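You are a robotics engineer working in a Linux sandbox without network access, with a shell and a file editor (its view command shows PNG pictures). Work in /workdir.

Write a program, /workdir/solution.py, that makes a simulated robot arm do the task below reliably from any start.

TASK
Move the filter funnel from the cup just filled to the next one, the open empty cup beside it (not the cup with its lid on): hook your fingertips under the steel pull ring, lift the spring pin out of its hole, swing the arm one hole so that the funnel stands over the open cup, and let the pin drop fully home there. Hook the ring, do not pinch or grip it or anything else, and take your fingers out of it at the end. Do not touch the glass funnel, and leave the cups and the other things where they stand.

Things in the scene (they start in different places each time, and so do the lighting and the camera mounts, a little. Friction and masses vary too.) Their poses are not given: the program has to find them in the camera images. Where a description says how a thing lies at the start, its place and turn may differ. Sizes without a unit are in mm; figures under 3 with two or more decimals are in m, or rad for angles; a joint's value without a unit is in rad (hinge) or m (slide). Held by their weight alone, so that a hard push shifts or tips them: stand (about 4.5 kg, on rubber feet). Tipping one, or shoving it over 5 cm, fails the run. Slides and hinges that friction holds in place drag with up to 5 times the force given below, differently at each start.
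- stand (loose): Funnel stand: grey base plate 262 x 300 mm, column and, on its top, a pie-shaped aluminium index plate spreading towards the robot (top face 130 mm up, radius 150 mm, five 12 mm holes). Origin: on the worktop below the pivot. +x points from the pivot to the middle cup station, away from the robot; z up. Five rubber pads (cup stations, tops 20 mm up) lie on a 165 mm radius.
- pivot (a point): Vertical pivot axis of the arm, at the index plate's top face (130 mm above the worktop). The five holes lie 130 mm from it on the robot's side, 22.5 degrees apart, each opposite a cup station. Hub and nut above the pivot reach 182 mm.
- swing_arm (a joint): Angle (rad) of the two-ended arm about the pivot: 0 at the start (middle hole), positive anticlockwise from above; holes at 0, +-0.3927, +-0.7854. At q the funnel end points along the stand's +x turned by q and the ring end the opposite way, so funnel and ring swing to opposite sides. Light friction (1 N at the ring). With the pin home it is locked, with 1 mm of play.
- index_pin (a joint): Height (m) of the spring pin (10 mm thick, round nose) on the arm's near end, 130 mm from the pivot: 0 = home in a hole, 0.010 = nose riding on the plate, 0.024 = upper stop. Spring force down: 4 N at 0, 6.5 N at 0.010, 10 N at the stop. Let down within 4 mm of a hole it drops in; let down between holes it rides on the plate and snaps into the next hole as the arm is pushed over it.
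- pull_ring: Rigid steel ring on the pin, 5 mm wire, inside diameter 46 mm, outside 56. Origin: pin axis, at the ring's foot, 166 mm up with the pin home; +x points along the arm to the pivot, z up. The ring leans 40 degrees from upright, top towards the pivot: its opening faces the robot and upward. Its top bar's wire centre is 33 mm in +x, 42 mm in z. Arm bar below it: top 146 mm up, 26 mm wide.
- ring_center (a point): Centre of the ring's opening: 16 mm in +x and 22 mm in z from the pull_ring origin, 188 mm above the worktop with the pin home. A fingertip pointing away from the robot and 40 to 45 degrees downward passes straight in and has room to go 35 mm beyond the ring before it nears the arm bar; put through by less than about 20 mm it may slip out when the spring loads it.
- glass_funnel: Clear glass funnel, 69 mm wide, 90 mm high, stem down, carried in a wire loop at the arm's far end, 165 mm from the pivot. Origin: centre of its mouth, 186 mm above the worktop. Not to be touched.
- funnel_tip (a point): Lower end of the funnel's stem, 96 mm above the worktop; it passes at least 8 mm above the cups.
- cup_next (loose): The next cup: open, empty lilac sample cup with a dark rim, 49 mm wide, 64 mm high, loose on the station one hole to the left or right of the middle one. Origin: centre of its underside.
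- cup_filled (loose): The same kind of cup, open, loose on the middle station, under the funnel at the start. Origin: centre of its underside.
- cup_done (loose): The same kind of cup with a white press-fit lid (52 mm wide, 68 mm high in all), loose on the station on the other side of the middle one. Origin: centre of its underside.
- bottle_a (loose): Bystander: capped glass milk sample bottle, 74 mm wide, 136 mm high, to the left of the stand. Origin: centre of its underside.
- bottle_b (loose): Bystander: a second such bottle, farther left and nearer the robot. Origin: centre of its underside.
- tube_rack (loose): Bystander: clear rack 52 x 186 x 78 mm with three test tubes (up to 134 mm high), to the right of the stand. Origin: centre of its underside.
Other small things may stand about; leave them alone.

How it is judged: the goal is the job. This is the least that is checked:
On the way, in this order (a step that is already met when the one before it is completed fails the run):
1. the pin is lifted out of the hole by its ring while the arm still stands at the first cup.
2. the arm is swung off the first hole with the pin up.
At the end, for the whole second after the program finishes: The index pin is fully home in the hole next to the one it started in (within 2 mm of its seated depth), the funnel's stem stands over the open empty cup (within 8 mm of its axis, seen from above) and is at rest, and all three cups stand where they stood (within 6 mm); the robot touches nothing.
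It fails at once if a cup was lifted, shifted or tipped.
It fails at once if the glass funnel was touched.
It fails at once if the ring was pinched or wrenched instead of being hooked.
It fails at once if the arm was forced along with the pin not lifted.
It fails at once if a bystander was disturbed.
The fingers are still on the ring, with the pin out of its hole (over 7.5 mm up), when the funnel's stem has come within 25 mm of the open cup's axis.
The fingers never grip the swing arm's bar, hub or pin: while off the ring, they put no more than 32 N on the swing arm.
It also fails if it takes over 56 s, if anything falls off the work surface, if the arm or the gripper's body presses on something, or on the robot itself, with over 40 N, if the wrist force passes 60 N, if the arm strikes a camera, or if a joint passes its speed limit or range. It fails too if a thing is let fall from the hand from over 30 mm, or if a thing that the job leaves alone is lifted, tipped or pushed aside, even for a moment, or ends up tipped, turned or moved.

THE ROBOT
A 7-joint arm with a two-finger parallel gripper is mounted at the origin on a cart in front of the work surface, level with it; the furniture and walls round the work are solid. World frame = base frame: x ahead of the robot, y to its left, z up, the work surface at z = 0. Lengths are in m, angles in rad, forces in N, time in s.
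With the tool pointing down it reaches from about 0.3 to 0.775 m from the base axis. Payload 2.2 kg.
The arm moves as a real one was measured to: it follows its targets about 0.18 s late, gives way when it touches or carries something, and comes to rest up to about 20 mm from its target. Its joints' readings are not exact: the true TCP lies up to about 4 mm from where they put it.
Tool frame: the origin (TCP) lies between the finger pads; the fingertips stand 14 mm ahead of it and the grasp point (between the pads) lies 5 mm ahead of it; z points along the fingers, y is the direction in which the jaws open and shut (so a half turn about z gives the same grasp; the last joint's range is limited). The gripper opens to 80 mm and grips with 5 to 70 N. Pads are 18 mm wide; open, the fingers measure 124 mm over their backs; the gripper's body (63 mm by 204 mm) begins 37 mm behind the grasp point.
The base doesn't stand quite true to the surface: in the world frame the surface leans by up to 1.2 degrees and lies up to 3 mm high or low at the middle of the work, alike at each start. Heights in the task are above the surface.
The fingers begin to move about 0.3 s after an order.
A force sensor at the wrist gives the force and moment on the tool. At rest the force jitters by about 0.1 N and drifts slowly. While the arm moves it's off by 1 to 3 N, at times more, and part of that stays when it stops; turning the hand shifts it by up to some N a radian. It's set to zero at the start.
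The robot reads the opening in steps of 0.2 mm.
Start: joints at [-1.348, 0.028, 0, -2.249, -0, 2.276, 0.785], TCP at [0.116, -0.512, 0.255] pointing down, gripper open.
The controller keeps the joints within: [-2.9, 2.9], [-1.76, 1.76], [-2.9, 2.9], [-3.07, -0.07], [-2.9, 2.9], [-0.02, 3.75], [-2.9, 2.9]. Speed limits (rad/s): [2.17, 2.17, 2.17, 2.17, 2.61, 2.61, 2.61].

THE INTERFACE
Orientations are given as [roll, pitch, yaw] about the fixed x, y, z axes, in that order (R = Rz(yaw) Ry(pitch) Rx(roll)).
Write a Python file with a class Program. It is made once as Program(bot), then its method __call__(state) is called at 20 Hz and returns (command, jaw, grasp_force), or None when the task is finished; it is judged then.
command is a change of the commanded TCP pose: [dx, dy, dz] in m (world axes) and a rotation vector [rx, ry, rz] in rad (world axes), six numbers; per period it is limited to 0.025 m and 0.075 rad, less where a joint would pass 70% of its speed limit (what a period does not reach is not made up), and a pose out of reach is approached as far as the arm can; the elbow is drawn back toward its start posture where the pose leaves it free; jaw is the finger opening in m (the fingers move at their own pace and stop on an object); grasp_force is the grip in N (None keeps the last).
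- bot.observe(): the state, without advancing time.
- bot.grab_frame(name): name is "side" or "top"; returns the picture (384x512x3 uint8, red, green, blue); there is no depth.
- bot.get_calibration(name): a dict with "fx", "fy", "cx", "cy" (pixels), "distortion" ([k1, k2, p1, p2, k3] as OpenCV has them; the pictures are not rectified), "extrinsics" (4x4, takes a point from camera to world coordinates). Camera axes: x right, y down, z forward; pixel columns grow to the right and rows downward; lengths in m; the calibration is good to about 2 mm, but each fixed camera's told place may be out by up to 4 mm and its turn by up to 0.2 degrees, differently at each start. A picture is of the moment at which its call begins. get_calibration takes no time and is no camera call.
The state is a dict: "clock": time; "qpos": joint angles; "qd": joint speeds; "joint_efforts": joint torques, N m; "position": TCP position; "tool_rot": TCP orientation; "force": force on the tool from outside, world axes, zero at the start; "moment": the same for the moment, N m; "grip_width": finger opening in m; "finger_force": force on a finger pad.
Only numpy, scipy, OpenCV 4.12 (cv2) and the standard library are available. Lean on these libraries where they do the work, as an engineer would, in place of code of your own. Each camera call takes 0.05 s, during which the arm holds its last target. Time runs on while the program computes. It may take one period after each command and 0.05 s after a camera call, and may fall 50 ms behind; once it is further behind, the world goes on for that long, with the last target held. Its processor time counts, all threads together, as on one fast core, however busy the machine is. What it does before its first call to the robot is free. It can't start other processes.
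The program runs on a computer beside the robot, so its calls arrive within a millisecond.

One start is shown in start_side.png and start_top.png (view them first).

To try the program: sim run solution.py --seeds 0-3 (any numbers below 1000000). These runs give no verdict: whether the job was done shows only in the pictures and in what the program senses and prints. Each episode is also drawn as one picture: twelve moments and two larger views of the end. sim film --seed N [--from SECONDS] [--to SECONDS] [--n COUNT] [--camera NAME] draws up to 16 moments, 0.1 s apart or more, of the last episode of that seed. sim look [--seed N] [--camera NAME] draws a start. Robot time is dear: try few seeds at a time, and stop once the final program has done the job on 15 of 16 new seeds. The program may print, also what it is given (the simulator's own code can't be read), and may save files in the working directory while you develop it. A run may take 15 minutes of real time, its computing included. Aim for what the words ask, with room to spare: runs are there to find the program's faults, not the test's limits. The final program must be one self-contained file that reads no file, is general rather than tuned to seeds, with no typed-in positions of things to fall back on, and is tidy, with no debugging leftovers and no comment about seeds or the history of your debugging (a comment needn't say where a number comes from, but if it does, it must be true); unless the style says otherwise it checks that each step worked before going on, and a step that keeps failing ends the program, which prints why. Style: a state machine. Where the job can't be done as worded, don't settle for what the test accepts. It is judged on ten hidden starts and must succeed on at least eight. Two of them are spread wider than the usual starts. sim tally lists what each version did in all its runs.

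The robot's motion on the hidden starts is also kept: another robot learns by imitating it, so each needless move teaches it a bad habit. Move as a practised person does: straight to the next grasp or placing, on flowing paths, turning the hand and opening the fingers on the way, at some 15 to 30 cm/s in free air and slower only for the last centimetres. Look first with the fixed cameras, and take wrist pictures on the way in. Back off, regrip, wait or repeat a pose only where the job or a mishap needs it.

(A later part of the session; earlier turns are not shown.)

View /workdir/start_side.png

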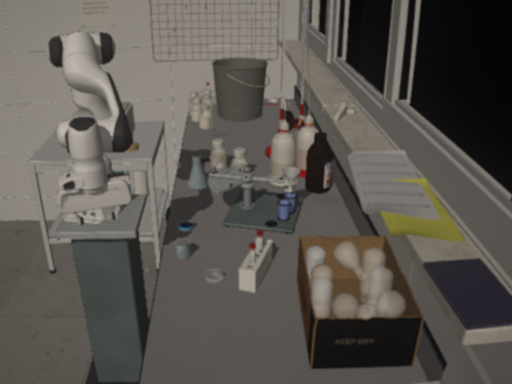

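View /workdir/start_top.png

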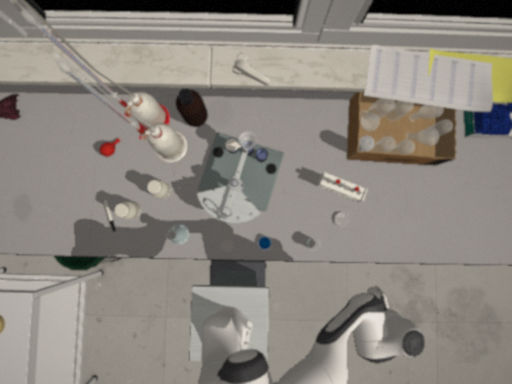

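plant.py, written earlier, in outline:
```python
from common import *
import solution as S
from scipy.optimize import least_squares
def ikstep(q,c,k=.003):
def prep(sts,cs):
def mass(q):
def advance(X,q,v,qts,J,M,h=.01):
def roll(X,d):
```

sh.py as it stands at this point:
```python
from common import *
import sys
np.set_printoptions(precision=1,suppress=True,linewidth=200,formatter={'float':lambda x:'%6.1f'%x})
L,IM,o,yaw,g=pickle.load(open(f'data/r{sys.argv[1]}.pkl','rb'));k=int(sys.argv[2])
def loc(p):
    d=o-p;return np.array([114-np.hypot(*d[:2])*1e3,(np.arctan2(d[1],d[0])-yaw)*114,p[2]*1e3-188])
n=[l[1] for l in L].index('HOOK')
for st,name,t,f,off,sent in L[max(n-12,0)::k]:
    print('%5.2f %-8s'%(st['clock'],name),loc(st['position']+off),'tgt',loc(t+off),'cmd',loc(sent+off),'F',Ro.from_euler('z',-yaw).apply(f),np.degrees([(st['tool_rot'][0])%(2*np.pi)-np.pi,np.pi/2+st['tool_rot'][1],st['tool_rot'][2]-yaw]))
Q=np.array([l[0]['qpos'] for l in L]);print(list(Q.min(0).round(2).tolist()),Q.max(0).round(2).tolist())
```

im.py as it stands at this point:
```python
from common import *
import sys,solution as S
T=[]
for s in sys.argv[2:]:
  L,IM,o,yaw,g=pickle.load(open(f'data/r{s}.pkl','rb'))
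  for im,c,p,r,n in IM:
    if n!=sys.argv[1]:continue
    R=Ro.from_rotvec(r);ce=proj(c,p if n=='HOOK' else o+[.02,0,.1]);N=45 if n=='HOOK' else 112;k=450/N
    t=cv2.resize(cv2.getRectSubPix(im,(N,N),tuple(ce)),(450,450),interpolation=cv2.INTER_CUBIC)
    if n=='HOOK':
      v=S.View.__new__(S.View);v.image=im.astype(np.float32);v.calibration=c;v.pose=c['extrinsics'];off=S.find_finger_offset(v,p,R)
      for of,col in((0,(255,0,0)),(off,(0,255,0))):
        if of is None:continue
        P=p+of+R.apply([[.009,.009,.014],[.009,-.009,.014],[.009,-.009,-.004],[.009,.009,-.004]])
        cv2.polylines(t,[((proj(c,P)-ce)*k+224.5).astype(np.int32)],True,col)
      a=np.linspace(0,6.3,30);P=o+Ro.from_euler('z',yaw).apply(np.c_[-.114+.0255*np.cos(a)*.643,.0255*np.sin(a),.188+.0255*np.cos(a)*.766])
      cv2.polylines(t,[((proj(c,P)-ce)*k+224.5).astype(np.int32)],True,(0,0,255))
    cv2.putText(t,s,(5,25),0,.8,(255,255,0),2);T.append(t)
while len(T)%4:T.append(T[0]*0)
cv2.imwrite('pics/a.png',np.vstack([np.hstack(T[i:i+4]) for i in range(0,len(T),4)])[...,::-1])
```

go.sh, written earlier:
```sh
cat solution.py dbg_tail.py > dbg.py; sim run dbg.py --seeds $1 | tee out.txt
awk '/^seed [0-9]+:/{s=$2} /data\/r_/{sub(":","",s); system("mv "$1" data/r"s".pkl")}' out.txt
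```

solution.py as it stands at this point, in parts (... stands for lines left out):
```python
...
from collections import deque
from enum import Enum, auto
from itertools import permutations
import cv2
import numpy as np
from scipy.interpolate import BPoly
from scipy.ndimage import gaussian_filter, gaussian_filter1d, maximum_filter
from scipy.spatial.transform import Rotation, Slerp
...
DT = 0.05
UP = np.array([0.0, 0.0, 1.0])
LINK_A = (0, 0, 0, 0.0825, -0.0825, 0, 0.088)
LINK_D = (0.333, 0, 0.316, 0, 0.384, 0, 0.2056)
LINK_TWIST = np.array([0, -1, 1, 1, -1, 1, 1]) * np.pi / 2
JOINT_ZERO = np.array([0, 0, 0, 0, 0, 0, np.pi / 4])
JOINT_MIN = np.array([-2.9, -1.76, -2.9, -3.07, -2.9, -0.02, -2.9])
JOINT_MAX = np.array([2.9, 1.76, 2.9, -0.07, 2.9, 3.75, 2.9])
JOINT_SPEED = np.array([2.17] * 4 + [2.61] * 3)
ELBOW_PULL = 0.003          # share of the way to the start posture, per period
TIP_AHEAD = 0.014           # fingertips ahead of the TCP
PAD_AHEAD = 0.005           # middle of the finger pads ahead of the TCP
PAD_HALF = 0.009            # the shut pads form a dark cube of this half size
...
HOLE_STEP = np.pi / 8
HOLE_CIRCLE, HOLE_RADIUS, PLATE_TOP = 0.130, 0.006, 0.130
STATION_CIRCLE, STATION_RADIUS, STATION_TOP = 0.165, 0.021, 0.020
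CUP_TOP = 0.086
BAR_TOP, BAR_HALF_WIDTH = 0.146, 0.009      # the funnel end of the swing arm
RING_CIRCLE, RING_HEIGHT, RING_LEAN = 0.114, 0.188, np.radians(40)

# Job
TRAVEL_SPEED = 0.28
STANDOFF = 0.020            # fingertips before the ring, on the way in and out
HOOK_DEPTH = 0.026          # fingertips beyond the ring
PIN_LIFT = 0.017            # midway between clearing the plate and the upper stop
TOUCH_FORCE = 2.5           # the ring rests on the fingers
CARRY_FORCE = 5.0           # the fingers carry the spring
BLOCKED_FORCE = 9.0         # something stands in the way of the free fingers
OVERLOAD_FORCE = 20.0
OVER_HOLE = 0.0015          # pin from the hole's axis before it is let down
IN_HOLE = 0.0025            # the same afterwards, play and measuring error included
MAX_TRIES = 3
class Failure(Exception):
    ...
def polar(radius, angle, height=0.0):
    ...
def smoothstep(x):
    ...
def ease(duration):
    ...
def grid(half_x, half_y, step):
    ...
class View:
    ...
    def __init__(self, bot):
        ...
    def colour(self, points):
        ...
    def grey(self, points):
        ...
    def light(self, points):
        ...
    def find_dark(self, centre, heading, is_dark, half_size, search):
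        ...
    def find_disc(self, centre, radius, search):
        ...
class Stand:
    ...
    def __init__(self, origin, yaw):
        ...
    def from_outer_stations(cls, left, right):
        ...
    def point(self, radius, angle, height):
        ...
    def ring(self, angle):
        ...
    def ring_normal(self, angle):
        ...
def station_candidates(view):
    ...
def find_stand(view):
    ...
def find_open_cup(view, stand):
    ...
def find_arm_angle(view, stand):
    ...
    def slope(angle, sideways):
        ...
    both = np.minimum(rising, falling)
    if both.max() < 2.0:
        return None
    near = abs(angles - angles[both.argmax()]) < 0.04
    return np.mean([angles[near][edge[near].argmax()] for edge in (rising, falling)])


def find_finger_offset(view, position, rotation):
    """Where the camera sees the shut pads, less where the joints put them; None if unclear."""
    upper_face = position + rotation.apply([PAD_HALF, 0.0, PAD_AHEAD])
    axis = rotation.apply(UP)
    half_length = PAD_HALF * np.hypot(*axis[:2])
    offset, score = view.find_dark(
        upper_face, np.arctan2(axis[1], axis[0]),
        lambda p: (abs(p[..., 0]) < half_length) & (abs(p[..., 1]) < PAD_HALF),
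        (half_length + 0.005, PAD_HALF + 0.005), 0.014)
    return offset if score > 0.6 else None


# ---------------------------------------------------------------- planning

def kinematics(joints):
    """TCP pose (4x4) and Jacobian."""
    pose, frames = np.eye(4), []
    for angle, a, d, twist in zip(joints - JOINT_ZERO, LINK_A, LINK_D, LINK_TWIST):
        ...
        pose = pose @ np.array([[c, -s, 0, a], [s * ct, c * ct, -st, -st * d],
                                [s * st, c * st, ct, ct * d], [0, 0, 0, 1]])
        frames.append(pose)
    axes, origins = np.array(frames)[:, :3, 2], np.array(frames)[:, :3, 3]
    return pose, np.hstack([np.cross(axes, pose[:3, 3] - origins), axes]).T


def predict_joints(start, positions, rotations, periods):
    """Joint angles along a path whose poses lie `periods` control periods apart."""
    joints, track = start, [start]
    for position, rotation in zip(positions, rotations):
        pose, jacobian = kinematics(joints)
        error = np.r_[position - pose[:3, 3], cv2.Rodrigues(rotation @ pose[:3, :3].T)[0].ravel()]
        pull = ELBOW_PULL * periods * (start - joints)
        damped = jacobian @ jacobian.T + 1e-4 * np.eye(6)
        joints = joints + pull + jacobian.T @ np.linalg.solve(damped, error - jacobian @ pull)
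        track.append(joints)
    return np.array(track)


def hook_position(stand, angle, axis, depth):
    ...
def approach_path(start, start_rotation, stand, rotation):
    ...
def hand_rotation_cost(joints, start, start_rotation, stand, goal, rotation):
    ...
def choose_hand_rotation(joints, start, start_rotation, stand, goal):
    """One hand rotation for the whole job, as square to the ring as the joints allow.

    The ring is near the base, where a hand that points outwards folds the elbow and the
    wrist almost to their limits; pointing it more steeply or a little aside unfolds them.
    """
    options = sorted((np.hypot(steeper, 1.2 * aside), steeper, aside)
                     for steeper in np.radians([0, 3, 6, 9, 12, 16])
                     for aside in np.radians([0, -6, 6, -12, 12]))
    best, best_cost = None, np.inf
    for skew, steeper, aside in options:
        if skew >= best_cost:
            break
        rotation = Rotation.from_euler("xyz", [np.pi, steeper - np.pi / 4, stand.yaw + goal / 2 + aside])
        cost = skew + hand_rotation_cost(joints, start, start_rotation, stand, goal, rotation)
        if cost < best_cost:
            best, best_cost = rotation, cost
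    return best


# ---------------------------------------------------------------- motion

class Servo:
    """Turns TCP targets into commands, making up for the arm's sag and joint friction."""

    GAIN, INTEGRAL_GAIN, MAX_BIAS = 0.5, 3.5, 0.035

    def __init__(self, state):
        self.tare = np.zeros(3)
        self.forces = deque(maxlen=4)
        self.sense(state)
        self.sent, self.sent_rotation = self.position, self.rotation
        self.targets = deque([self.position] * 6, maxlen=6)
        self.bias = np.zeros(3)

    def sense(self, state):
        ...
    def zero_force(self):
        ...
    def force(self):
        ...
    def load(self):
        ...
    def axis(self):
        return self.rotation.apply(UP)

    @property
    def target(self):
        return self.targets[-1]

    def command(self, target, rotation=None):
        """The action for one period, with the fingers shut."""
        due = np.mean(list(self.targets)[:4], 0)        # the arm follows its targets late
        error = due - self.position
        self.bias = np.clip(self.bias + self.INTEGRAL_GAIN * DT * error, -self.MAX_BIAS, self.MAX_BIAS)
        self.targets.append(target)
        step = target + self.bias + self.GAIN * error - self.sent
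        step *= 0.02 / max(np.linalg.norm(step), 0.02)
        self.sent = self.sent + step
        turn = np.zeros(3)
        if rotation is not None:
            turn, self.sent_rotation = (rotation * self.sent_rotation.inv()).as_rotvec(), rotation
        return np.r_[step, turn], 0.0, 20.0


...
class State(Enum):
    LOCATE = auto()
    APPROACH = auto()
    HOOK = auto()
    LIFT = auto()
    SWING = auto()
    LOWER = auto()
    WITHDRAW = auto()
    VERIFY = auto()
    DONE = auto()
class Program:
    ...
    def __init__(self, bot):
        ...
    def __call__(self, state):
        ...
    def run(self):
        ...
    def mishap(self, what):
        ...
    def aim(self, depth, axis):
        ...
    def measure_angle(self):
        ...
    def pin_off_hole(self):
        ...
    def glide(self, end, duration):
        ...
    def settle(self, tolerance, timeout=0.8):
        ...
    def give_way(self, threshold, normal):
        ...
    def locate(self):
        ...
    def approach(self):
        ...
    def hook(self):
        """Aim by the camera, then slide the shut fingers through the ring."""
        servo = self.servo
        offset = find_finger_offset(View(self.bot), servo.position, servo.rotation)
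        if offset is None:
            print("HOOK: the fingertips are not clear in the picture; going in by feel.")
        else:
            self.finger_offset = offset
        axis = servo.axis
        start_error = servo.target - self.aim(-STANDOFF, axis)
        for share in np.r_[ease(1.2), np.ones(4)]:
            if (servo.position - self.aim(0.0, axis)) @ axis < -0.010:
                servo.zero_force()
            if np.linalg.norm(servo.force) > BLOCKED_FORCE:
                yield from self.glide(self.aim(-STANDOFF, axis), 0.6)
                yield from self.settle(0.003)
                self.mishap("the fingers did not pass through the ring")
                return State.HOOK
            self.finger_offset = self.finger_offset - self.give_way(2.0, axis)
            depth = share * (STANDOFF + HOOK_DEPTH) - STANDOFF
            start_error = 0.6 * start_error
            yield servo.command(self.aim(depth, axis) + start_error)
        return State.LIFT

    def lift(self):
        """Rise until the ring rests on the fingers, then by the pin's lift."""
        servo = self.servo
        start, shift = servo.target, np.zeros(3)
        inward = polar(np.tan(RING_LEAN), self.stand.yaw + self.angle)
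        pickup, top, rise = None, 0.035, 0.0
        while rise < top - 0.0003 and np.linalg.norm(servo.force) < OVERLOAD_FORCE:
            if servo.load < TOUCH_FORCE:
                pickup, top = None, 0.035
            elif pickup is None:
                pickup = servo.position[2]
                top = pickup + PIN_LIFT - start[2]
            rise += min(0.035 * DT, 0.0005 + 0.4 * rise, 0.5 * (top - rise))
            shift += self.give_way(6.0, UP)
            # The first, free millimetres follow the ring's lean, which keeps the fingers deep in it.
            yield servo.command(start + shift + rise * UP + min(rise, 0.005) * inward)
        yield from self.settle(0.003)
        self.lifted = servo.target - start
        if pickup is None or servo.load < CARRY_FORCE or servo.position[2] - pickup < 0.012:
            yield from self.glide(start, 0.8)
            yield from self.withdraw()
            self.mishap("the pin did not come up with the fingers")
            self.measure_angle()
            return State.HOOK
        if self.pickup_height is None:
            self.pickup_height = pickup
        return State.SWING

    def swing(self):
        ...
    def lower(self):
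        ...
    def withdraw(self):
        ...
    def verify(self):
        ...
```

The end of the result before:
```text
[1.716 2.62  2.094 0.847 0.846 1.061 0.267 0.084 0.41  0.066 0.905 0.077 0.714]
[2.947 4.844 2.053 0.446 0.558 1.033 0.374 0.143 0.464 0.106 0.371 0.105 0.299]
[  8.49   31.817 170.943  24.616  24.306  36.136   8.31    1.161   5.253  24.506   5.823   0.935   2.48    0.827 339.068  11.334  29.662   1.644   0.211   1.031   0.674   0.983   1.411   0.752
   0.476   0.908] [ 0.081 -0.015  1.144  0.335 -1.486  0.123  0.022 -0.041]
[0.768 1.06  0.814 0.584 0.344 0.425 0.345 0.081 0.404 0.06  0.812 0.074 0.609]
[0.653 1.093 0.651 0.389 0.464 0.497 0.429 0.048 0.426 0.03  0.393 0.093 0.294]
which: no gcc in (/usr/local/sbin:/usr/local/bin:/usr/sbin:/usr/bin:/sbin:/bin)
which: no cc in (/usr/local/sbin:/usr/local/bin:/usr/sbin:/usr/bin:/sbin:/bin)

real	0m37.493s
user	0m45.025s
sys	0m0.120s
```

```bash
cd /workdir; cat > tune.py <<'E'
from plant import *
import itertools
x=np.load('data/x.npy');x2=x.copy();x2[[0,2,7,9]]=X0[[0,2,7,9]];x2[[18,20]]=np.log(.6)
PP=pickle.load(open('data/rough.pkl','rb'))
C=np.array(list(itertools.product([0,.5,1,1.5],[1,2,3.5],[0,.6,.8,1],[.002,.006],[0,.15],[3,3.6,4.2])));kp,ki,ff,dl,ce,lag=[c[:,None] for c in C.T];N=len(C)
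tot=[];mx=[]
for s,g,xx,fs in((0,-.39,x,1),(4,.39,x2,1),(9,-.39,x2,1.25),(1,.39,x,.75)):
    st=S.Stand(np.r_[PP[s][:2],0],PP[s][2]);T=fk(q0);R0=Ro.from_matrix(T[:3,:3]);r=S.choose_hand_rotation(q0,T[:3,3],R0,st,g);P,Rs=S.approach_path(T[:3,3],R0,st,r);P=list(P);n0=len(P);ax=r.apply(S.UP)
    for a,d,z,t in((0,.023,0,1.2),(0,.023,0,.2),(0,.023,.023,.9),(g,.023,.023,1.2),(g,.023,.023,.3),(g,.023,0,.9),(g,-.02,0,.9),(g,-.02,0,.3)):
        e=S.hook_position(st,a,ax,d)+z*S.UP;b=P[-1];P+=[b+u*(e-b) for u in S.ease(t)]
    Rs=Ro.concatenate([R0,Rs]);w=np.zeros((len(P),3));w[:n0]=(Rs[1:]*Rs[:-1].inv()).as_rotvec();P=np.array([T[:3,3]]+P)
    X=np.tile(xx,(N,1));X[:,18:25]+=np.log(fs);qn=q0.copy();q=np.tile(q0,(N,1));v=q*0;sg=q*0;b=np.zeros((N,3));QT=[q]*3;E=[]
    for i in range(len(P)-1):
        if i==0:H=[qn]*4
        ql=H[-4];Tl,J=S.kinematics(ql);pos=Tl[:3,3]+(q-ql)@J[:3].T
        due=np.mean([np.stack([np.interp(i-lag[:,0]+k,np.arange(len(P)),P[:,j]) for j in range(3)],1) for k in(-1,0,1)],0);err=due-pos;E.append(err)
        c=np.r_[P[i+1]-P[i],w[i]];Pi=J.T@np.linalg.inv(J@J.T+1e-4*np.eye(6))
        sg=np.clip(sg+(Pi@c+ce*err@Pi[:,:3].T)/dl,-1,1)
        K=np.diag([40,30,50,25,35,25,10])+J.T@np.diag([350]*3+[12]*3)@J
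        b+=ki*.05*err;u=b+kp*err+ff*(sg*[.6,1,.6,1,1,.7,.45])@(J[:3]@np.linalg.inv(K)).T
        qn=ikstep(qn,c);H.append(qn);QT.append(qn+u@Pi[:,:3].T)
        qs=[]
        for k in range(1,6):
            z=k*.2-1.6+2;j=int(z);qs.append(QT[-4+j]*(1-z+j)+QT[-3+j]*(z-j))
        q,v=advance(X,q,v,qs,J,mass(ql))
    E=np.linalg.norm(np.array(E)[n0+6:],axis=2)*1e3;tot.append(np.sqrt((E**2).mean(0)));mx.append(E.max(0))
tot=np.array(tot).T;mx=np.array(mx).T;o=np.argsort(tot.mean(1))
for i in list(o[:15])+[i for i in o if C[i,2]==0][:3]+[i for i in o if tuple(C[i])==(.5,3.5,0,.002,0,3.6)]:print(C[i],tot[i],mx[i])
E
time python3 tune.py
```

```text
[0.5   3.5   1.    0.002 0.15  4.2  ] [3.537 1.55  2.283 1.766] [6.795 3.407 4.252 4.202]
[0.5   2.    1.    0.002 0.15  4.2  ] [3.439 1.877 2.197 1.783] [7.019 4.599 4.383 4.312]
[0.5   2.    1.    0.002 0.15  3.6  ] [3.354 1.789 2.564 1.672] [7.003 4.405 5.393 3.459]
[0.5   3.5   0.8   0.002 0.15  4.2  ] [3.412 1.796 2.78  1.486] [7.434 3.851 5.788 2.917]
[0.5   2.    1.    0.002 0.    4.2  ] [3.564 1.72  2.399 1.862] [7.448 3.717 4.893 4.228]
[0.5   2.    0.8   0.002 0.15  4.2  ] [3.375 2.117 2.733 1.504] [7.292 4.62  5.57  3.287]
[1.    2.    1.    0.002 0.15  4.2  ] [3.202 2.091 2.286 2.153] [6.192 4.752 4.278 4.901]
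[0.5   2.    1.    0.006 0.15  4.2  ] [3.42  2.131 2.352 1.853] [6.578 4.587 4.362 4.643]
[1.    2.    0.8   0.002 0.15  4.2  ] [3.105 2.027 2.796 1.848] [6.199 4.911 4.809 3.856]
[0.5   2.    0.8   0.002 0.    4.2  ] [3.416 1.925 2.934 1.509] [7.691 3.712 6.844 3.203]
[0.5   2.    1.    0.002 0.    3.6  ] [3.395 1.869 2.806 1.739] [7.419 4.126 5.49  3.465]
[0.5   2.    1.    0.006 0.15  3.6  ] [3.326 1.959 2.767 1.779] [6.416 4.184 5.555 3.775]
[0.5   3.5   0.8   0.006 0.15  4.2  ] [3.36  1.992 2.961 1.519] [6.914 3.631 5.869 3.376]
[1.    1.    1.    0.002 0.    3.6  ] [3.2   2.151 2.65  1.855] [5.867 4.788 5.374 4.243]
[0.5   3.5   1.    0.006 0.15  4.2  ] [3.443 1.986 2.51  1.941] [6.385 4.083 4.316 5.284]
[1.    2.    0.    0.002 0.    4.2  ] [3.64  3.592 4.936 3.301] [ 8.302  8.013 10.517  8.197]
[1.    2.    0.    0.006 0.    4.2  ] [3.64  3.592 4.936 3.301] [ 8.302  8.013 10.517  8.197]
[1.    2.    0.    0.006 0.15  4.2  ] [3.64  3.592 4.936 3.301] [ 8.302  8.013 10.517  8.197]
[0.5   3.5   0.    0.002 0.    3.6  ] [4.617 4.298 5.801 4.001] [10.255 11.929 14.317 10.401]

real	0m3.742s
user	0m4.263s
sys	0m0.092s
```

```bash
cd /workdir; python3 - <<'E'
s=open('solution.py').read()
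def rep(a,b):
    global s
    assert a in s,a
    s=s.replace(a,b)
def sec(a,b,new):
    global s
    i=s.index(a);j=s.index(b,i);s=s[:i]+new+s[j:]
sec("def find_finger_offset","# ------",'''def find_finger_offset(view, position, rotation):
    """Where the camera sees the dark pads end, less where the joints put that; None if unclear."""
    upper_edge = position + rotation.apply([PAD_HALF, 0.0, TIP_AHEAD])
    axis = rotation.apply(UP)
    heading, setback = np.arctan2(axis[1], axis[0]), 0.003
    offset, score = view.find_dark(
        upper_edge - polar(setback, heading), heading,
        lambda p: (p[..., 0] < setback) & (abs(p[..., 1]) < PAD_HALF),
        (setback + 0.006, PAD_HALF + 0.006), 0.014)
    return offset if score > 0.7 else None


''')
sec("PAD_AHEAD","\n# Stand","""PAD_HALF = 0.009            # half the width and thickness of the shut pads
JOINT_STIFFNESS = np.diag([40, 30, 50, 25, 35, 25, 10])
TOOL_STIFFNESS = np.diag([350, 350, 350, 12, 12, 12])
JOINT_FRICTION = np.array([0.55, 0.9, 0.55, 0.9, 0.9, 0.6, 0.4])
""")
rep("HOOK_DEPTH = 0.026          # fingertips beyond the ring\n","HOOK_DEPTH = 0.024          # fingertips beyond the ring; much deeper, the fingers would fill it\nMIN_HOOK_DEPTH = 0.018\n")
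rep("0.5, 3.5, 0.035","0.5, 2.5, 0.030")
rep("        self.bias = np.zeros(3)\n","        self.bias = np.zeros(3)\n        self.directions = np.zeros(7)       # the way each joint was last asked to turn, -1 to 1\n")
sec("    def command(self","# ------",'''    def friction_lead(self, motion):
        """How far the command must lead the TCP to keep the joints turning in this motion."""
        jacobian = kinematics(self.joints)[1]
        self.directions = np.clip(self.directions + joint_step(jacobian, motion) / 0.003, -1, 1)
        stiffness = JOINT_STIFFNESS + jacobian.T @ TOOL_STIFFNESS @ jacobian
        return jacobian[:3] @ np.linalg.solve(stiffness, JOINT_FRICTION * self.directions)

    def command(self, target, rotation=None):
        """The action for one period, with the fingers shut."""
        turn = np.zeros(3)
        if rotation is not None:
            turn, self.sent_rotation = (rotation * self.sent_rotation.inv()).as_rotvec(), rotation
        due = np.mean(list(self.targets)[:3], 0)        # the arm follows its targets late
        error = due - self.position
        self.bias = np.clip(self.bias + self.INTEGRAL_GAIN * DT * error, -self.MAX_BIAS, self.MAX_BIAS)
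        lead = self.friction_lead(np.r_[target - self.target + 0.1 * error, turn])
        self.targets.append(target)
        step = target + lead + self.bias + self.GAIN * error - self.sent
        step *= 0.024 / max(np.linalg.norm(step), 0.024)
        self.sent = self.sent + step
        return np.r_[step, turn], 0.0, 20.0


''')
rep("def predict_joints",'''def joint_step(jacobian, motion):
    """The least joint motion for a small TCP motion, damped near singularities."""
    return jacobian.T @ np.linalg.solve(jacobian @ jacobian.T + 1e-4 * np.eye(6), motion)


def predict_joints''')
rep("""        damped = jacobian @ jacobian.T + 1e-4 * np.eye(6)
        joints = joints + pull + jacobian.T @ np.linalg.solve(damped, error - jacobian @ pull)""","        joints = joints + pull + joint_step(jacobian, error - jacobian @ pull)")
sec("        for share in np.r_[ease(1.2)","    def lift",'''        for share in np.r_[ease(1.1), np.ones(20)]:
            depth = (servo.position - self.aim(0.0, axis)) @ axis
            if depth < -0.010:
                servo.zero_force()
            force = np.linalg.norm(servo.force)
            if depth > HOOK_DEPTH - 0.002 or (depth > MIN_HOOK_DEPTH and force > TOUCH_FORCE):
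                return State.LIFT
            if force > BLOCKED_FORCE:
                break
            self.finger_offset = self.finger_offset - self.give_way(1.5, axis)
            start_error = 0.6 * start_error
            yield servo.command(self.aim(share * (STANDOFF + HOOK_DEPTH) - STANDOFF, axis) + start_error)
        yield from self.glide(self.aim(-STANDOFF, axis), 0.8)
        yield from self.settle(0.003)
        self.mishap("the fingers did not pass through the ring")
        return State.HOOK

''')
rep("""            # The first, free millimetres follow the ring's lean, which keeps the fingers deep in it.
            yield servo.command(start + shift + rise * UP + min(rise, 0.005) * inward)""","""            yield servo.command(start + shift + rise * UP)""")
rep("        inward = polar(np.tan(RING_LEAN), self.stand.yaw + self.angle)\n","")
open('solution.py','w').write(s)
E
bash go.sh 0; python3 sh.py 0 2; python3 im.py HOOK 0
```

View /workdir/pics/a.png

```text
seed 0: ran (12.08 s, 0.13 s of it while the program computed)
  peaks (forces smoothed over 0.04 s; joint_speed as a share of its limit): {'wrist_N': 16.17, 'joint_speed': 0.32}
  printed:
    finger [-3.1 -1.8  0. ] 0.89
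    SWING arm mm 1.0 off goal -50.0
    SWING arm mm -12.4 off goal -63.4
    SWING: the pin is not over the hole; trying again.
    SWING arm mm -12.4 off goal -63.4
    SWING arm mm -31.2 off goal -82.3
    SWING: the pin is not over the hole; trying again.
    SWING arm mm -31.3 off goal -82.4
    SWING arm mm -3.6 off goal -54.7
    Stopped in SWING: the pin is not over the hole, 3 times.
    [('APPROACH', 0.0), ('HOOK', 2.9), ('LIFT', 4.1), ('SWING', 5.0)]
    data/r_1b2c3e26.pkl pickup 0.1819053766250401 pin None
seed 0 drawn, picture: /workdir/pics/film_15_0.png
1 run
 2.28 APPROACH [ -37.8   26.4   67.1] tgt [ -23.5    4.1   46.8] cmd [ -24.2    7.8   44.5] F [  -2.7   -1.3   -2.7] [   2.3   53.9  -11.4]
 2.38 APPROACH [ -32.1   17.4   58.7] tgt [ -22.5    0.4   38.8] cmd [ -22.2    2.9   37.3] F [  -3.1   -2.9   -3.8] [   1.8   52.7   -9.5]
 2.48 APPROACH [ -28.5    9.7   49.9] tgt [ -21.8   -1.2   32.4] cmd [ -17.6    3.2   32.1] F [  -2.7   -3.0   -3.8] [   1.3   51.9   -7.8]
 2.58 APPROACH [ -27.0    3.9   41.3] tgt [ -21.5   -1.6   28.3] cmd [ -13.0    2.6   29.1] F [  -2.6   -2.2   -3.3] [   1.0   51.5   -6.7]
 2.68 APPROACH [ -26.6    2.3   33.8] tgt [ -21.3   -1.6   26.4] cmd [ -11.5    1.3   27.7] F [  -3.3   -2.8   -4.2] [   0.7   51.4   -6.1]
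 2.78 APPROACH [ -24.6    2.7   29.1] tgt [ -21.3   -1.6   26.4] cmd [ -11.4   -0.5   27.7] F [  -2.6   -2.7   -4.3] [   0.5   51.5   -5.9]
 2.88 HOOK     [ -24.1    5.5   26.8] tgt [ -22.4   -0.2   26.3] cmd [ -13.5   -0.7   27.3] F [   0.2   -0.6    0.5] [   0.3   51.5   -5.9]
 3.03 HOOK     [ -21.6    4.5   26.1] tgt [ -20.2   -1.0   24.8] cmd [ -13.2   -2.2   26.0] F [   0.2    0.1    0.1] [   0.4   51.6   -5.9]
 3.13 HOOK     [ -21.2    2.8   26.2] tgt [ -17.7   -1.2   22.1] cmd [ -11.2   -2.2   23.2] F [  -0.2   -0.2   -0.2] [   0.4   51.5   -5.9]
 3.23 HOOK     [ -20.9    0.5   26.1] tgt [ -14.6   -1.1   18.4] cmd [  -7.5   -1.8   19.1] F [  -0.0   -0.1    0.2] [   0.4   51.5   -5.9]
 3.33 HOOK     [ -20.1   -1.6   25.0] tgt [ -11.1   -0.9   14.0] cmd [  -3.0   -0.6   13.9] F [  -0.2    0.2   -0.0] [   0.5   51.4   -5.8]
 3.43 HOOK     [ -18.1   -2.5   22.5] tgt [  -7.4   -0.6    9.4] cmd [   1.9    0.8    8.3] F [  -0.3    0.1    0.3] [   0.6   51.3   -5.8]
 3.53 HOOK     [ -14.9   -1.7   18.4] tgt [  -3.8   -0.3    4.7] cmd [   6.4    1.5    2.9] F [   0.3    0.3   -0.6] [   0.6   51.3   -6.0]
 3.63 HOOK     [ -10.7   -0.1   13.2] tgt [  -0.3   -0.0    0.4] cmd [  10.0    1.6   -1.6] F [   0.1   -0.6   -1.0] [   0.7   51.4   -6.3]
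 3.73 HOOK     [  -6.1    1.3    7.4] tgt [   2.6    0.3   -3.3] cmd [  12.7    1.0   -5.0] F [   0.4   -0.2   -0.4] [   0.8   51.5   -6.5]
 3.83 HOOK     [  -1.8    1.9    1.7] tgt [   4.8    0.5   -6.1] cmd [  14.3    0.1   -7.1] F [   0.9   -0.4    0.0] [   0.8   51.5   -6.6]
 3.93 HOOK     [   1.8    1.9   -3.1] tgt [   6.0    0.6   -7.6] cmd [  14.9   -0.5   -7.8] F [  -0.1   -0.0   -0.7] [   0.7   51.6   -6.6]
 4.03 HOOK     [   4.4    1.3   -6.6] tgt [   6.2    0.6   -7.8] cmd [  14.0   -0.7   -6.7] F [  -0.3    0.0    0.3] [   0.6   51.7   -6.4]
 4.13 LIFT     [   5.8    1.0   -8.0] tgt [   6.2    0.6   -6.6] cmd [  10.7   -1.2   -0.1] F [  -1.5   -1.2    1.0] [   0.5   51.6   -6.3]
 4.23 LIFT     [   5.8    1.5   -8.2] tgt [   6.2    0.6   -4.3] cmd [  10.6   -2.0    2.0] F [  -1.8   -0.6    0.8] [   0.3   51.6   -6.2]
 4.33 LIFT     [   5.8    1.3   -8.0] tgt [   6.2    0.6   -0.8] cmd [   9.9   -2.1    5.8] F [  -2.2   -1.0   -0.0] [   0.2   51.6   -6.0]
 4.43 LIFT     [   6.1    1.2   -7.3] tgt [   6.2    0.6    2.7] cmd [   8.9   -2.1   10.2] F [  -1.5   -0.8   -1.3] [   0.0   51.5   -5.9]
 4.53 LIFT     [   6.3    1.4   -6.1] tgt [   6.2    0.6    6.2] cmd [   7.7   -2.3   15.3] F [  -3.3   -1.4   -3.1] [  -0.1   51.4   -5.8]
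 4.63 LIFT     [   6.0    1.5   -5.7] tgt [   6.2    0.6    9.4] cmd [   6.9   -2.5   21.6] F [  -1.9   -1.1   -4.4] [  -0.1   51.6   -5.8]
 4.73 LIFT     [   5.8    0.9   -3.4] tgt [   6.2    0.6   10.5] cmd [   6.9   -2.4   25.2] F [  -0.5   -0.4   -2.7] [   0.0   51.7   -6.0]
 4.83 LIFT     [   5.6    0.3    1.9] tgt [   6.2    0.6   10.7] cmd [   7.3   -2.1   26.0] F [  -1.3   -1.3   -5.6] [  -0.1   51.7   -6.0]
 4.93 LIFT     [   5.1    0.3    5.9] tgt [   6.2    0.6   10.7] cmd [   8.8   -2.1   26.3] F [  -0.8    0.0   -5.2] [  -0.2   51.8   -5.9]
 5.03 SWING    [   4.9    0.0    8.4] tgt [   6.2    0.4   10.7] cmd [  10.4   -2.1   26.1] F [  -1.0   -0.9   -5.2] [  -0.0   51.9   -6.0]
 5.18 SWING    [   4.9   -0.2    9.2] tgt [   6.2   -1.2   10.7] cmd [  13.7   -3.8   25.9] F [  -1.1   -0.9   -5.3] [  -0.0   51.9   -5.9]
 5.28 SWING    [   4.8   -0.1    9.2] tgt [   6.3   -4.2   10.7] cmd [  14.7   -7.0   25.1] F [  -0.3   -0.9   -5.1] [  -0.1   52.0   -5.9]
 5.38 SWING    [   4.6   -0.5    9.3] tgt [   6.3   -8.3   10.7] cmd [  16.3  -11.8   23.3] F [  -0.6   -1.2   -5.0] [  -0.2   52.0   -5.9]
 5.48 SWING    [   4.5   -1.4    9.6] tgt [   6.4  -13.0   10.7] cmd [  18.0  -18.5   20.8] F [  -0.6   -3.1   -5.4] [  -0.3   51.9   -5.9]
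 5.58 SWING    [   4.4   -2.0    9.9] tgt [   6.5  -18.3   10.7] cmd [  18.0  -27.1   20.9] F [  -0.7   -4.8   -5.6] [  -0.4   51.9   -6.0]
 5.68 SWING    [   4.5   -2.6    9.7] tgt [   6.5  -23.7   10.7] cmd [  17.2  -37.3   21.2] F [  -1.4   -6.6   -4.7] [  -0.6   52.0   -6.2]
 5.78 SWING    [   4.7   -3.4    9.7] tgt [   6.6  -28.9   10.7] cmd [  15.6  -48.4   21.5] F [  -2.2   -9.8   -4.5] [  -0.9   52.0   -6.5]
 5.88 SWING    [   4.7   -4.4    9.7] tgt [   6.8  -32.9   10.7] cmd [  13.4  -59.0   21.8] F [  -3.0  -13.1   -4.3] [  -1.3   52.1   -6.8]
 5.98 SWING    [   5.0   -5.5    9.7] tgt [   6.9  -35.3   10.7] cmd [  10.7  -68.6   22.0] F [  -4.4  -15.0   -3.7] [  -1.8   52.2   -7.1]
 6.08 SWING    [   5.8  -10.0    9.9] tgt [   7.1  -36.5   10.7] cmd [   8.4  -75.0   22.2] F [  -4.7  -14.3   -4.8] [  -2.2   52.3   -7.1]
 6.18 SWING    [   6.7  -18.8   10.0] tgt [   7.2  -36.6   10.7] cmd [   8.0  -76.4   22.3] F [  -4.2  -14.1   -3.9] [  -2.3   52.3   -7.1]
 6.28 SWING    [   7.1  -29.0    9.9] tgt [   7.2  -36.0   10.7] cmd [   8.9  -74.3   22.5] F [  -4.9  -13.1   -3.9] [  -2.3   52.2   -6.9]
 6.38 SWING    [   7.2  -36.0    9.7] tgt [   7.1  -35.7   10.7] cmd [   9.0  -70.6   23.5] F [  -4.8  -11.9   -2.9] [  -2.2   52.2   -6.7]
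 6.58 SWING    [   7.4  -36.7    9.9] tgt [   6.4  -36.5   10.7] cmd [   7.7  -70.1   24.5] F [  -6.4  -10.5   -3.7] [  -2.4   52.1   -6.5]
 6.68 SWING    [   7.5  -36.5    9.9] tgt [   5.2  -38.5   10.7] cmd [   6.6  -72.0   24.5] F [  -6.6  -10.0   -4.1] [  -2.4   52.1   -6.5]
 6.78 SWING    [   7.5  -36.7   10.0] tgt [   3.6  -41.2   10.7] cmd [   4.4  -74.0   23.9] F [  -6.9  -10.9   -4.8] [  -2.5   52.1   -6.4]
 6.88 SWING    [   7.3  -36.8   10.0] tgt [   1.9  -44.6   10.7] cmd [   0.8  -76.7   24.5] F [  -5.8  -11.7   -4.4] [  -2.6   52.1   -6.3]
 6.98 SWING    [   6.7  -36.9   10.1] tgt [   0.2  -48.5   10.7] cmd [  -3.3  -81.1   24.7] F [  -1.9  -12.9   -4.6] [  -2.5   52.1   -6.6]
 7.08 SWING    [   6.2  -37.0   10.5] tgt [  -1.0  -52.3   10.7] cmd [  -7.9  -86.2   24.7] F [   0.6  -14.9   -6.7] [  -2.6   52.1   -6.9]
 7.18 SWING    [   5.6  -39.2   10.7] tgt [  -2.1  -56.4   10.7] cmd [ -12.7  -91.0   24.7] F [   0.6  -14.3   -6.5] [  -2.8   52.1   -7.0]
 7.28 SWING    [   3.9  -44.9   10.7] tgt [  -3.1  -60.5   10.7] cmd [ -16.1  -94.6   24.8] F [   1.4  -14.3   -7.0] [  -2.8   52.1   -7.1]
 7.38 SWING    [   1.3  -52.3   10.7] tgt [  -3.9  -64.2   10.7] cmd [ -17.8  -96.9   24.8] F [   1.1  -13.6   -6.5] [  -2.8   52.1   -7.1]
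 7.48 SWING    [  -1.5  -59.2   10.7] tgt [  -4.7  -67.7   10.7] cmd [ -18.7  -98.8   24.9] F [  -0.5  -12.8   -5.6] [  -2.8   52.1   -7.1]
 7.58 SWING    [  -3.7  -63.6   10.9] tgt [  -5.2  -70.5   10.7] cmd [ -19.2 -100.8   24.7] F [   0.0  -12.6   -6.2] [  -2.8   52.1   -7.0]
 7.68 SWING    [  -4.6  -65.9   10.9] tgt [  -5.4  -72.2   10.7] cmd [ -20.0 -102.9   24.5] F [  -1.5  -13.3   -5.5] [  -2.9   52.1   -7.0]
 7.78 SWING    [  -4.6  -66.6   10.8] tgt [  -5.3  -72.6   10.7] cmd [ -20.9 -104.7   24.4] F [  -2.6  -13.5   -5.1] [  -3.1   52.1   -7.0]
 7.88 SWING    [  -4.6  -66.9   10.8] tgt [  -5.1  -72.3   10.7] cmd [ -21.6 -106.1   24.3] F [  -3.1  -13.9   -4.6] [  -3.3   52.1   -7.1]
 7.98 SWING    [  -4.9  -67.8   10.8] tgt [  -5.1  -72.3   10.7] cmd [ -21.4 -107.0   24.2] F [  -3.7  -14.2   -4.7] [  -3.4   52.1   -7.1]
 8.08 SWING    [  -5.3  -69.3   10.8] tgt [  -5.1  -72.3   10.7] cmd [ -20.7 -107.2   24.1] F [  -3.9  -13.5   -4.4] [  -3.4   52.1   -7.1]
 8.18 SWING    [  -5.6  -70.7   10.7] tgt [  -5.1  -72.3   10.7] cmd [ -20.1 -107.0   24.0] F [  -4.9  -13.4   -4.0] [  -3.4   52.1   -7.1]
 8.28 SWING    [  -5.7  -71.3   10.6] tgt [  -5.1  -72.3   10.7] cmd [ -19.9 -107.1   24.0] F [  -5.4  -13.6   -3.5] [  -3.5   52.1   -7.0]
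 8.38 SWING    [  -5.7  -71.3   10.6] tgt [  -5.1  -71.7   10.7] cmd [ -20.2 -105.4   24.5] F [  -5.9  -13.3   -3.3] [  -3.5   52.1   -7.0]
 8.58 SWING    [  -5.6  -71.4   10.6] tgt [  -5.7  -71.1   10.7] cmd [ -22.9 -102.0   25.8] F [  -6.4  -13.3   -3.7] [  -3.4   52.1   -7.0]
 8.68 SWING    [  -5.6  -71.4   10.6] tgt [  -7.2  -71.2   10.7] cmd [ -26.5  -99.9   27.4] F [  -6.5  -13.5   -3.9] [  -3.4   52.1   -7.0]
 8.78 SWING    [  -5.8  -71.4   10.6] tgt [  -9.2  -71.9   10.7] cmd [ -28.9  -99.4   28.4] F [  -5.2  -14.1   -3.9] [  -3.5   52.1   -7.0]
 8.88 SWING    [  -6.2  -71.3   10.6] tgt [ -11.5  -73.3   10.7] cmd [ -30.3 -102.8   28.0] F [  -1.8  -14.6   -3.3] [  -3.4   52.1   -7.1]
 8.98 SWING    [  -6.6  -71.1   10.8] tgt [ -13.8  -75.3   10.7] cmd [ -32.2 -107.3   25.4] F [   1.0  -15.5   -4.4] [  -3.4   52.2   -7.1]
 9.08 SWING    [  -7.8  -72.0   11.5] tgt [ -16.5  -77.7   10.7] cmd [ -36.0 -108.6   24.6] F [  -3.7  -13.6   -4.7] [  -3.4   52.3   -7.0]
 9.18 SWING    [ -11.8  -75.0   11.1] tgt [ -19.4  -80.5   10.7] cmd [ -38.8 -109.9   24.6] F [   0.1  -15.2   -5.0] [  -3.4   52.4   -6.6]
 9.28 SWING    [ -13.6  -78.4   11.1] tgt [ -22.3  -83.5   10.7] cmd [ -42.7 -111.0   24.5] F [  -0.1  -14.1   -4.6] [  -3.3   52.3   -6.6]
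 9.38 SWING    [ -15.4  -81.3   11.0] tgt [ -25.0  -86.5   10.7] cmd [ -47.0 -112.3   24.5] F [   0.3  -14.1   -4.9] [  -3.1   52.3   -6.6]
 9.48 SWING    [ -17.5  -84.1   11.0] tgt [ -27.3  -89.5   10.7] cmd [ -50.7 -113.8   24.4] F [   1.5  -14.6   -5.3] [  -2.9   52.4   -6.6]
 9.58 SWING    [ -20.4  -87.0   11.2] tgt [ -29.2  -92.4   10.7] cmd [ -53.6 -115.4   24.2] F [   2.5  -14.5   -5.8] [  -2.8   52.4   -6.6]
 9.68 SWING    [ -23.7  -90.4   11.2] tgt [ -30.7  -95.1   10.7] cmd [ -55.5 -116.7   24.1] F [   3.2  -14.5   -5.7] [  -2.8   52.3   -6.5]
 9.78 SWING    [ -26.9  -93.7   11.1] tgt [ -31.8  -97.5   10.7] cmd [ -56.9 -117.9   24.0] F [   2.2  -14.2   -5.4] [  -2.8   52.2   -6.4]
 9.88 SWING    [ -29.4  -95.9   11.2] tgt [ -32.6  -99.4   10.7] cmd [ -57.5 -119.2   23.8] F [   1.8  -14.3   -4.8] [  -2.9   52.1   -6.4]
 9.98 SWING    [ -30.8  -97.3   11.2] tgt [ -33.0 -100.7   10.7] cmd [ -57.9 -120.4   23.7] F [   0.5  -14.5   -4.4] [  -3.0   52.1   -6.4]
10.08 SWING    [ -31.4  -98.2   11.1] tgt [ -32.9 -101.2   10.7] cmd [ -58.2 -121.4   23.6] F [  -0.5  -14.4   -4.0] [  -3.0   52.2   -6.4]
10.18 SWING    [ -31.6  -98.6   11.1] tgt [ -32.2 -101.0   10.7] cmd [ -57.4 -121.7   23.2] F [  -1.2  -14.4   -3.7] [  -3.1   52.2   -6.4]
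10.28 SWING    [ -31.9  -99.2   11.1] tgt [ -32.2 -101.0   10.7] cmd [ -57.4 -122.4   23.3] F [  -2.0  -14.5   -3.5] [  -3.1   52.2   -6.3]
10.38 SWING    [ -32.1  -99.6   11.0] tgt [ -32.2 -101.0   10.7] cmd [ -56.9 -122.6   23.3] F [  -2.5  -14.5   -3.1] [  -3.1   52.3   -6.3]
10.48 SWING    [ -32.3  -99.8   11.0] tgt [ -32.2 -101.0   10.7] cmd [ -56.4 -122.7   23.3] F [  -2.7  -14.2   -3.0] [  -3.1   52.3   -6.3]
10.58 SWING    [ -32.3  -99.9   10.9] tgt [ -32.2 -101.0   10.7] cmd [ -56.2 -122.8   23.2] F [  -3.3  -14.2   -2.7] [  -3.1   52.3   -6.3]
10.68 SWING    [ -32.3  -99.9   10.9] tgt [ -32.2 -101.0   10.7] cmd [ -56.0 -123.0   23.2] F [  -3.5  -14.1   -2.3] [  -3.1   52.3   -6.3]
[-1.35, -0.33, -0.33, -2.85, -0.0, 2.28, -0.32] [0.45, 0.26, 0.34, -2.25, 1.67, 3.56, 0.8]
```

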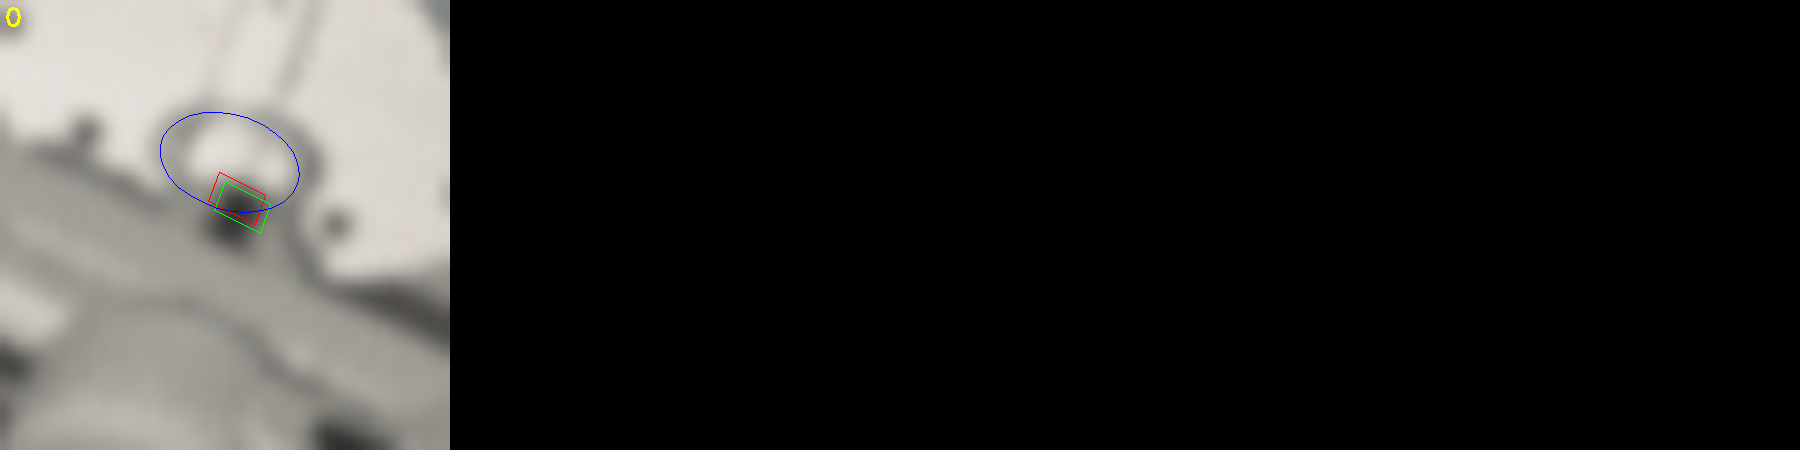

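View /workdir/pics/film_15_0.png

```bash
cd /workdir; sim film --seed 0 --from 3.6 --to 5.2 --n 4 --camera side; python3 sh.py 0 1 | sed -n 32,60p; sim film --seed 0 --camera x;ls -t pics | head -3
```

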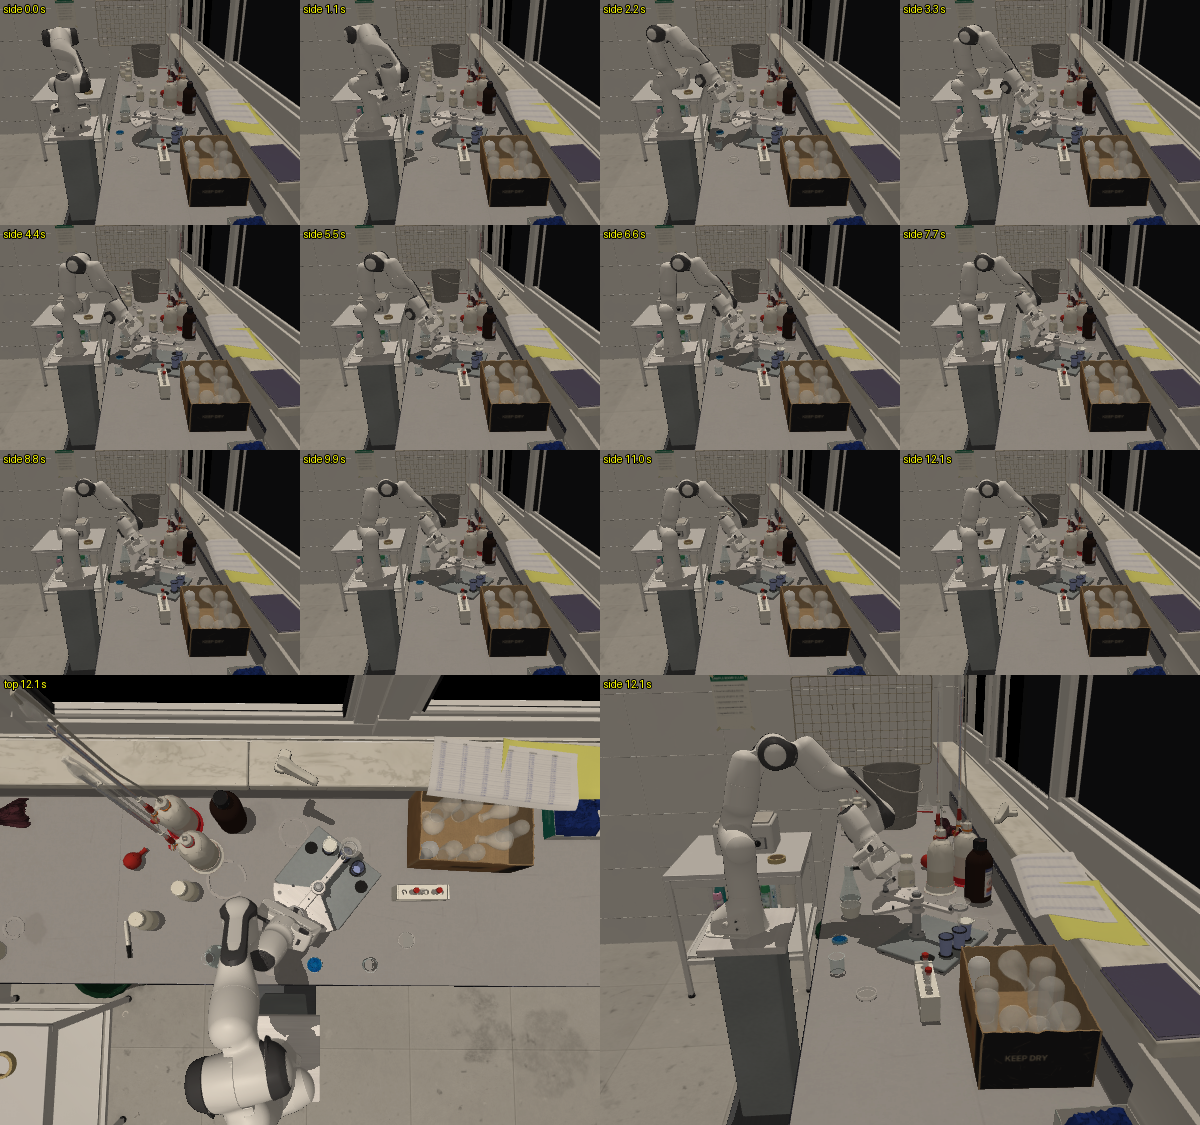

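```text
picture: /workdir/pics/part_1_0.png
 3.88 HOOK     [   0.1    2.0   -0.8] tgt [   5.6    0.5   -7.0] cmd [  14.7   -0.3   -7.6] F [   0.8   -0.3   -0.3] [   0.7   51.6   -6.6]
 3.93 HOOK     [   1.8    1.9   -3.1] tgt [   6.0    0.6   -7.6] cmd [  14.9   -0.5   -7.8] F [  -0.1   -0.0   -0.7] [   0.7   51.6   -6.6]
 3.98 HOOK     [   3.2    1.6   -5.0] tgt [   6.2    0.6   -7.8] cmd [  14.9   -0.7   -7.7] F [   0.0   -0.2   -0.0] [   0.7   51.6   -6.5]
 4.03 HOOK     [   4.4    1.3   -6.6] tgt [   6.2    0.6   -7.8] cmd [  14.0   -0.7   -6.7] F [  -0.3    0.0    0.3] [   0.6   51.7   -6.4]
 4.08 LIFT     [   5.3    1.1   -7.6] tgt [   6.2    0.6   -7.3] cmd [  12.3   -0.8   -3.6] F [  -0.8   -0.5    1.0] [   0.6   51.7   -6.4]
 4.13 LIFT     [   5.8    1.0   -8.0] tgt [   6.2    0.6   -6.6] cmd [  10.7   -1.2   -0.1] F [  -1.5   -1.2    1.0] [   0.5   51.6   -6.3]
 4.18 LIFT     [   5.8    1.3   -8.2] tgt [   6.2    0.6   -5.6] cmd [  10.8   -1.8    0.7] F [  -2.0   -0.8    0.8] [   0.4   51.6   -6.2]
 4.23 LIFT     [   5.8    1.5   -8.2] tgt [   6.2    0.6   -4.3] cmd [  10.6   -2.0    2.0] F [  -1.8   -0.6    0.8] [   0.3   51.6   -6.2]
 4.28 LIFT     [   5.8    1.4   -8.2] tgt [   6.2    0.6   -2.5] cmd [  10.3   -2.1    3.9] F [  -1.9   -0.7    0.5] [   0.3   51.6   -6.1]
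 4.33 LIFT     [   5.8    1.3   -8.0] tgt [   6.2    0.6   -0.8] cmd [   9.9   -2.1    5.8] F [  -2.2   -1.0   -0.0] [   0.2   51.6   -6.0]
 4.38 LIFT     [   5.9    1.3   -7.7] tgt [   6.2    0.6    1.0] cmd [   9.5   -2.1    8.0] F [  -2.4   -1.2   -0.7] [   0.1   51.5   -6.0]
 4.43 LIFT     [   6.1    1.2   -7.3] tgt [   6.2    0.6    2.7] cmd [   8.9   -2.1   10.2] F [  -1.5   -0.8   -1.3] [   0.0   51.5   -5.9]
 4.48 LIFT     [   6.3    1.2   -6.5] tgt [   6.2    0.6    4.5] cmd [   8.2   -2.2   12.6] F [  -3.5   -1.2   -1.6] [  -0.0   51.4   -5.8]
 4.53 LIFT     [   6.3    1.4   -6.1] tgt [   6.2    0.6    6.2] cmd [   7.7   -2.3   15.3] F [  -3.3   -1.4   -3.1] [  -0.1   51.4   -5.8]
 4.58 LIFT     [   6.1    1.4   -5.9] tgt [   6.2    0.6    8.0] cmd [   7.2   -2.4   18.5] F [  -2.5   -1.5   -4.0] [  -0.1   51.5   -5.8]
 4.63 LIFT     [   6.0    1.5   -5.7] tgt [   6.2    0.6    9.4] cmd [   6.9   -2.5   21.6] F [  -1.9   -1.1   -4.4] [  -0.1   51.6   -5.8]
 4.68 LIFT     [   5.9    1.3   -5.0] tgt [   6.2    0.6   10.2] cmd [   6.9   -2.5   23.8] F [  -1.5   -1.2   -4.3] [  -0.0   51.7   -5.9]
 4.73 LIFT     [   5.8    0.9   -3.4] tgt [   6.2    0.6   10.5] cmd [   6.9   -2.4   25.2] F [  -0.5   -0.4   -2.7] [   0.0   51.7   -6.0]
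 4.78 LIFT     [   6.0    0.4   -0.4] tgt [   6.2    0.6   10.7] cmd [   6.9   -2.1   25.6] F [  -1.5   -1.7   -4.7] [  -0.0   51.6   -6.0]
 4.83 LIFT     [   5.6    0.3    1.9] tgt [   6.2    0.6   10.7] cmd [   7.3   -2.1   26.0] F [  -1.3   -1.3   -5.6] [  -0.1   51.7   -6.0]
 4.88 LIFT     [   5.2    0.2    4.0] tgt [   6.2    0.6   10.7] cmd [   8.0   -2.0   26.3] F [  -1.4   -1.7   -5.0] [  -0.2   51.8   -5.9]
 4.93 LIFT     [   5.1    0.3    5.9] tgt [   6.2    0.6   10.7] cmd [   8.8   -2.1   26.3] F [  -0.8    0.0   -5.2] [  -0.2   51.8   -5.9]
 4.98 LIFT     [   5.0    0.1    7.4] tgt [   6.2    0.6   10.7] cmd [   9.5   -2.0   26.2] F [  -2.0   -1.1   -5.1] [  -0.1   51.9   -5.9]
 5.03 SWING    [   4.9    0.0    8.4] tgt [   6.2    0.4   10.7] cmd [  10.4   -2.1   26.1] F [  -1.0   -0.9   -5.2] [  -0.0   51.9   -6.0]
 5.13 SWING    [   4.9   -0.2    9.2] tgt [   6.2   -0.2   10.7] cmd [  11.9   -2.7   25.9] F [  -1.2   -1.1   -5.3] [  -0.0   51.9   -6.0]
 5.18 SWING    [   4.9   -0.2    9.2] tgt [   6.2   -1.2   10.7] cmd [  13.7   -3.8   25.9] F [  -1.1   -0.9   -5.3] [  -0.0   51.9   -5.9]
 5.23 SWING    [   4.9   -0.1    9.2] tgt [   6.2   -2.6   10.7] cmd [  14.1   -5.2   25.6] F [  -0.9   -0.9   -5.0] [  -0.0   51.9   -5.9]
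 5.28 SWING    [   4.8   -0.1    9.2] tgt [   6.3   -4.2   10.7] cmd [  14.7   -7.0   25.1] F [  -0.3   -0.9   -5.1] [  -0.1   52.0   -5.9]
 5.33 SWING    [   4.7   -0.2    9.2] tgt [   6.3   -6.1   10.7] cmd [  15.5   -9.2   24.4] F [  -0.4   -1.0   -5.2] [  -0.1   52.0   -5.9]
part_1_0.png
a.png
film_15_0.png
refused: cameras: side, top
```

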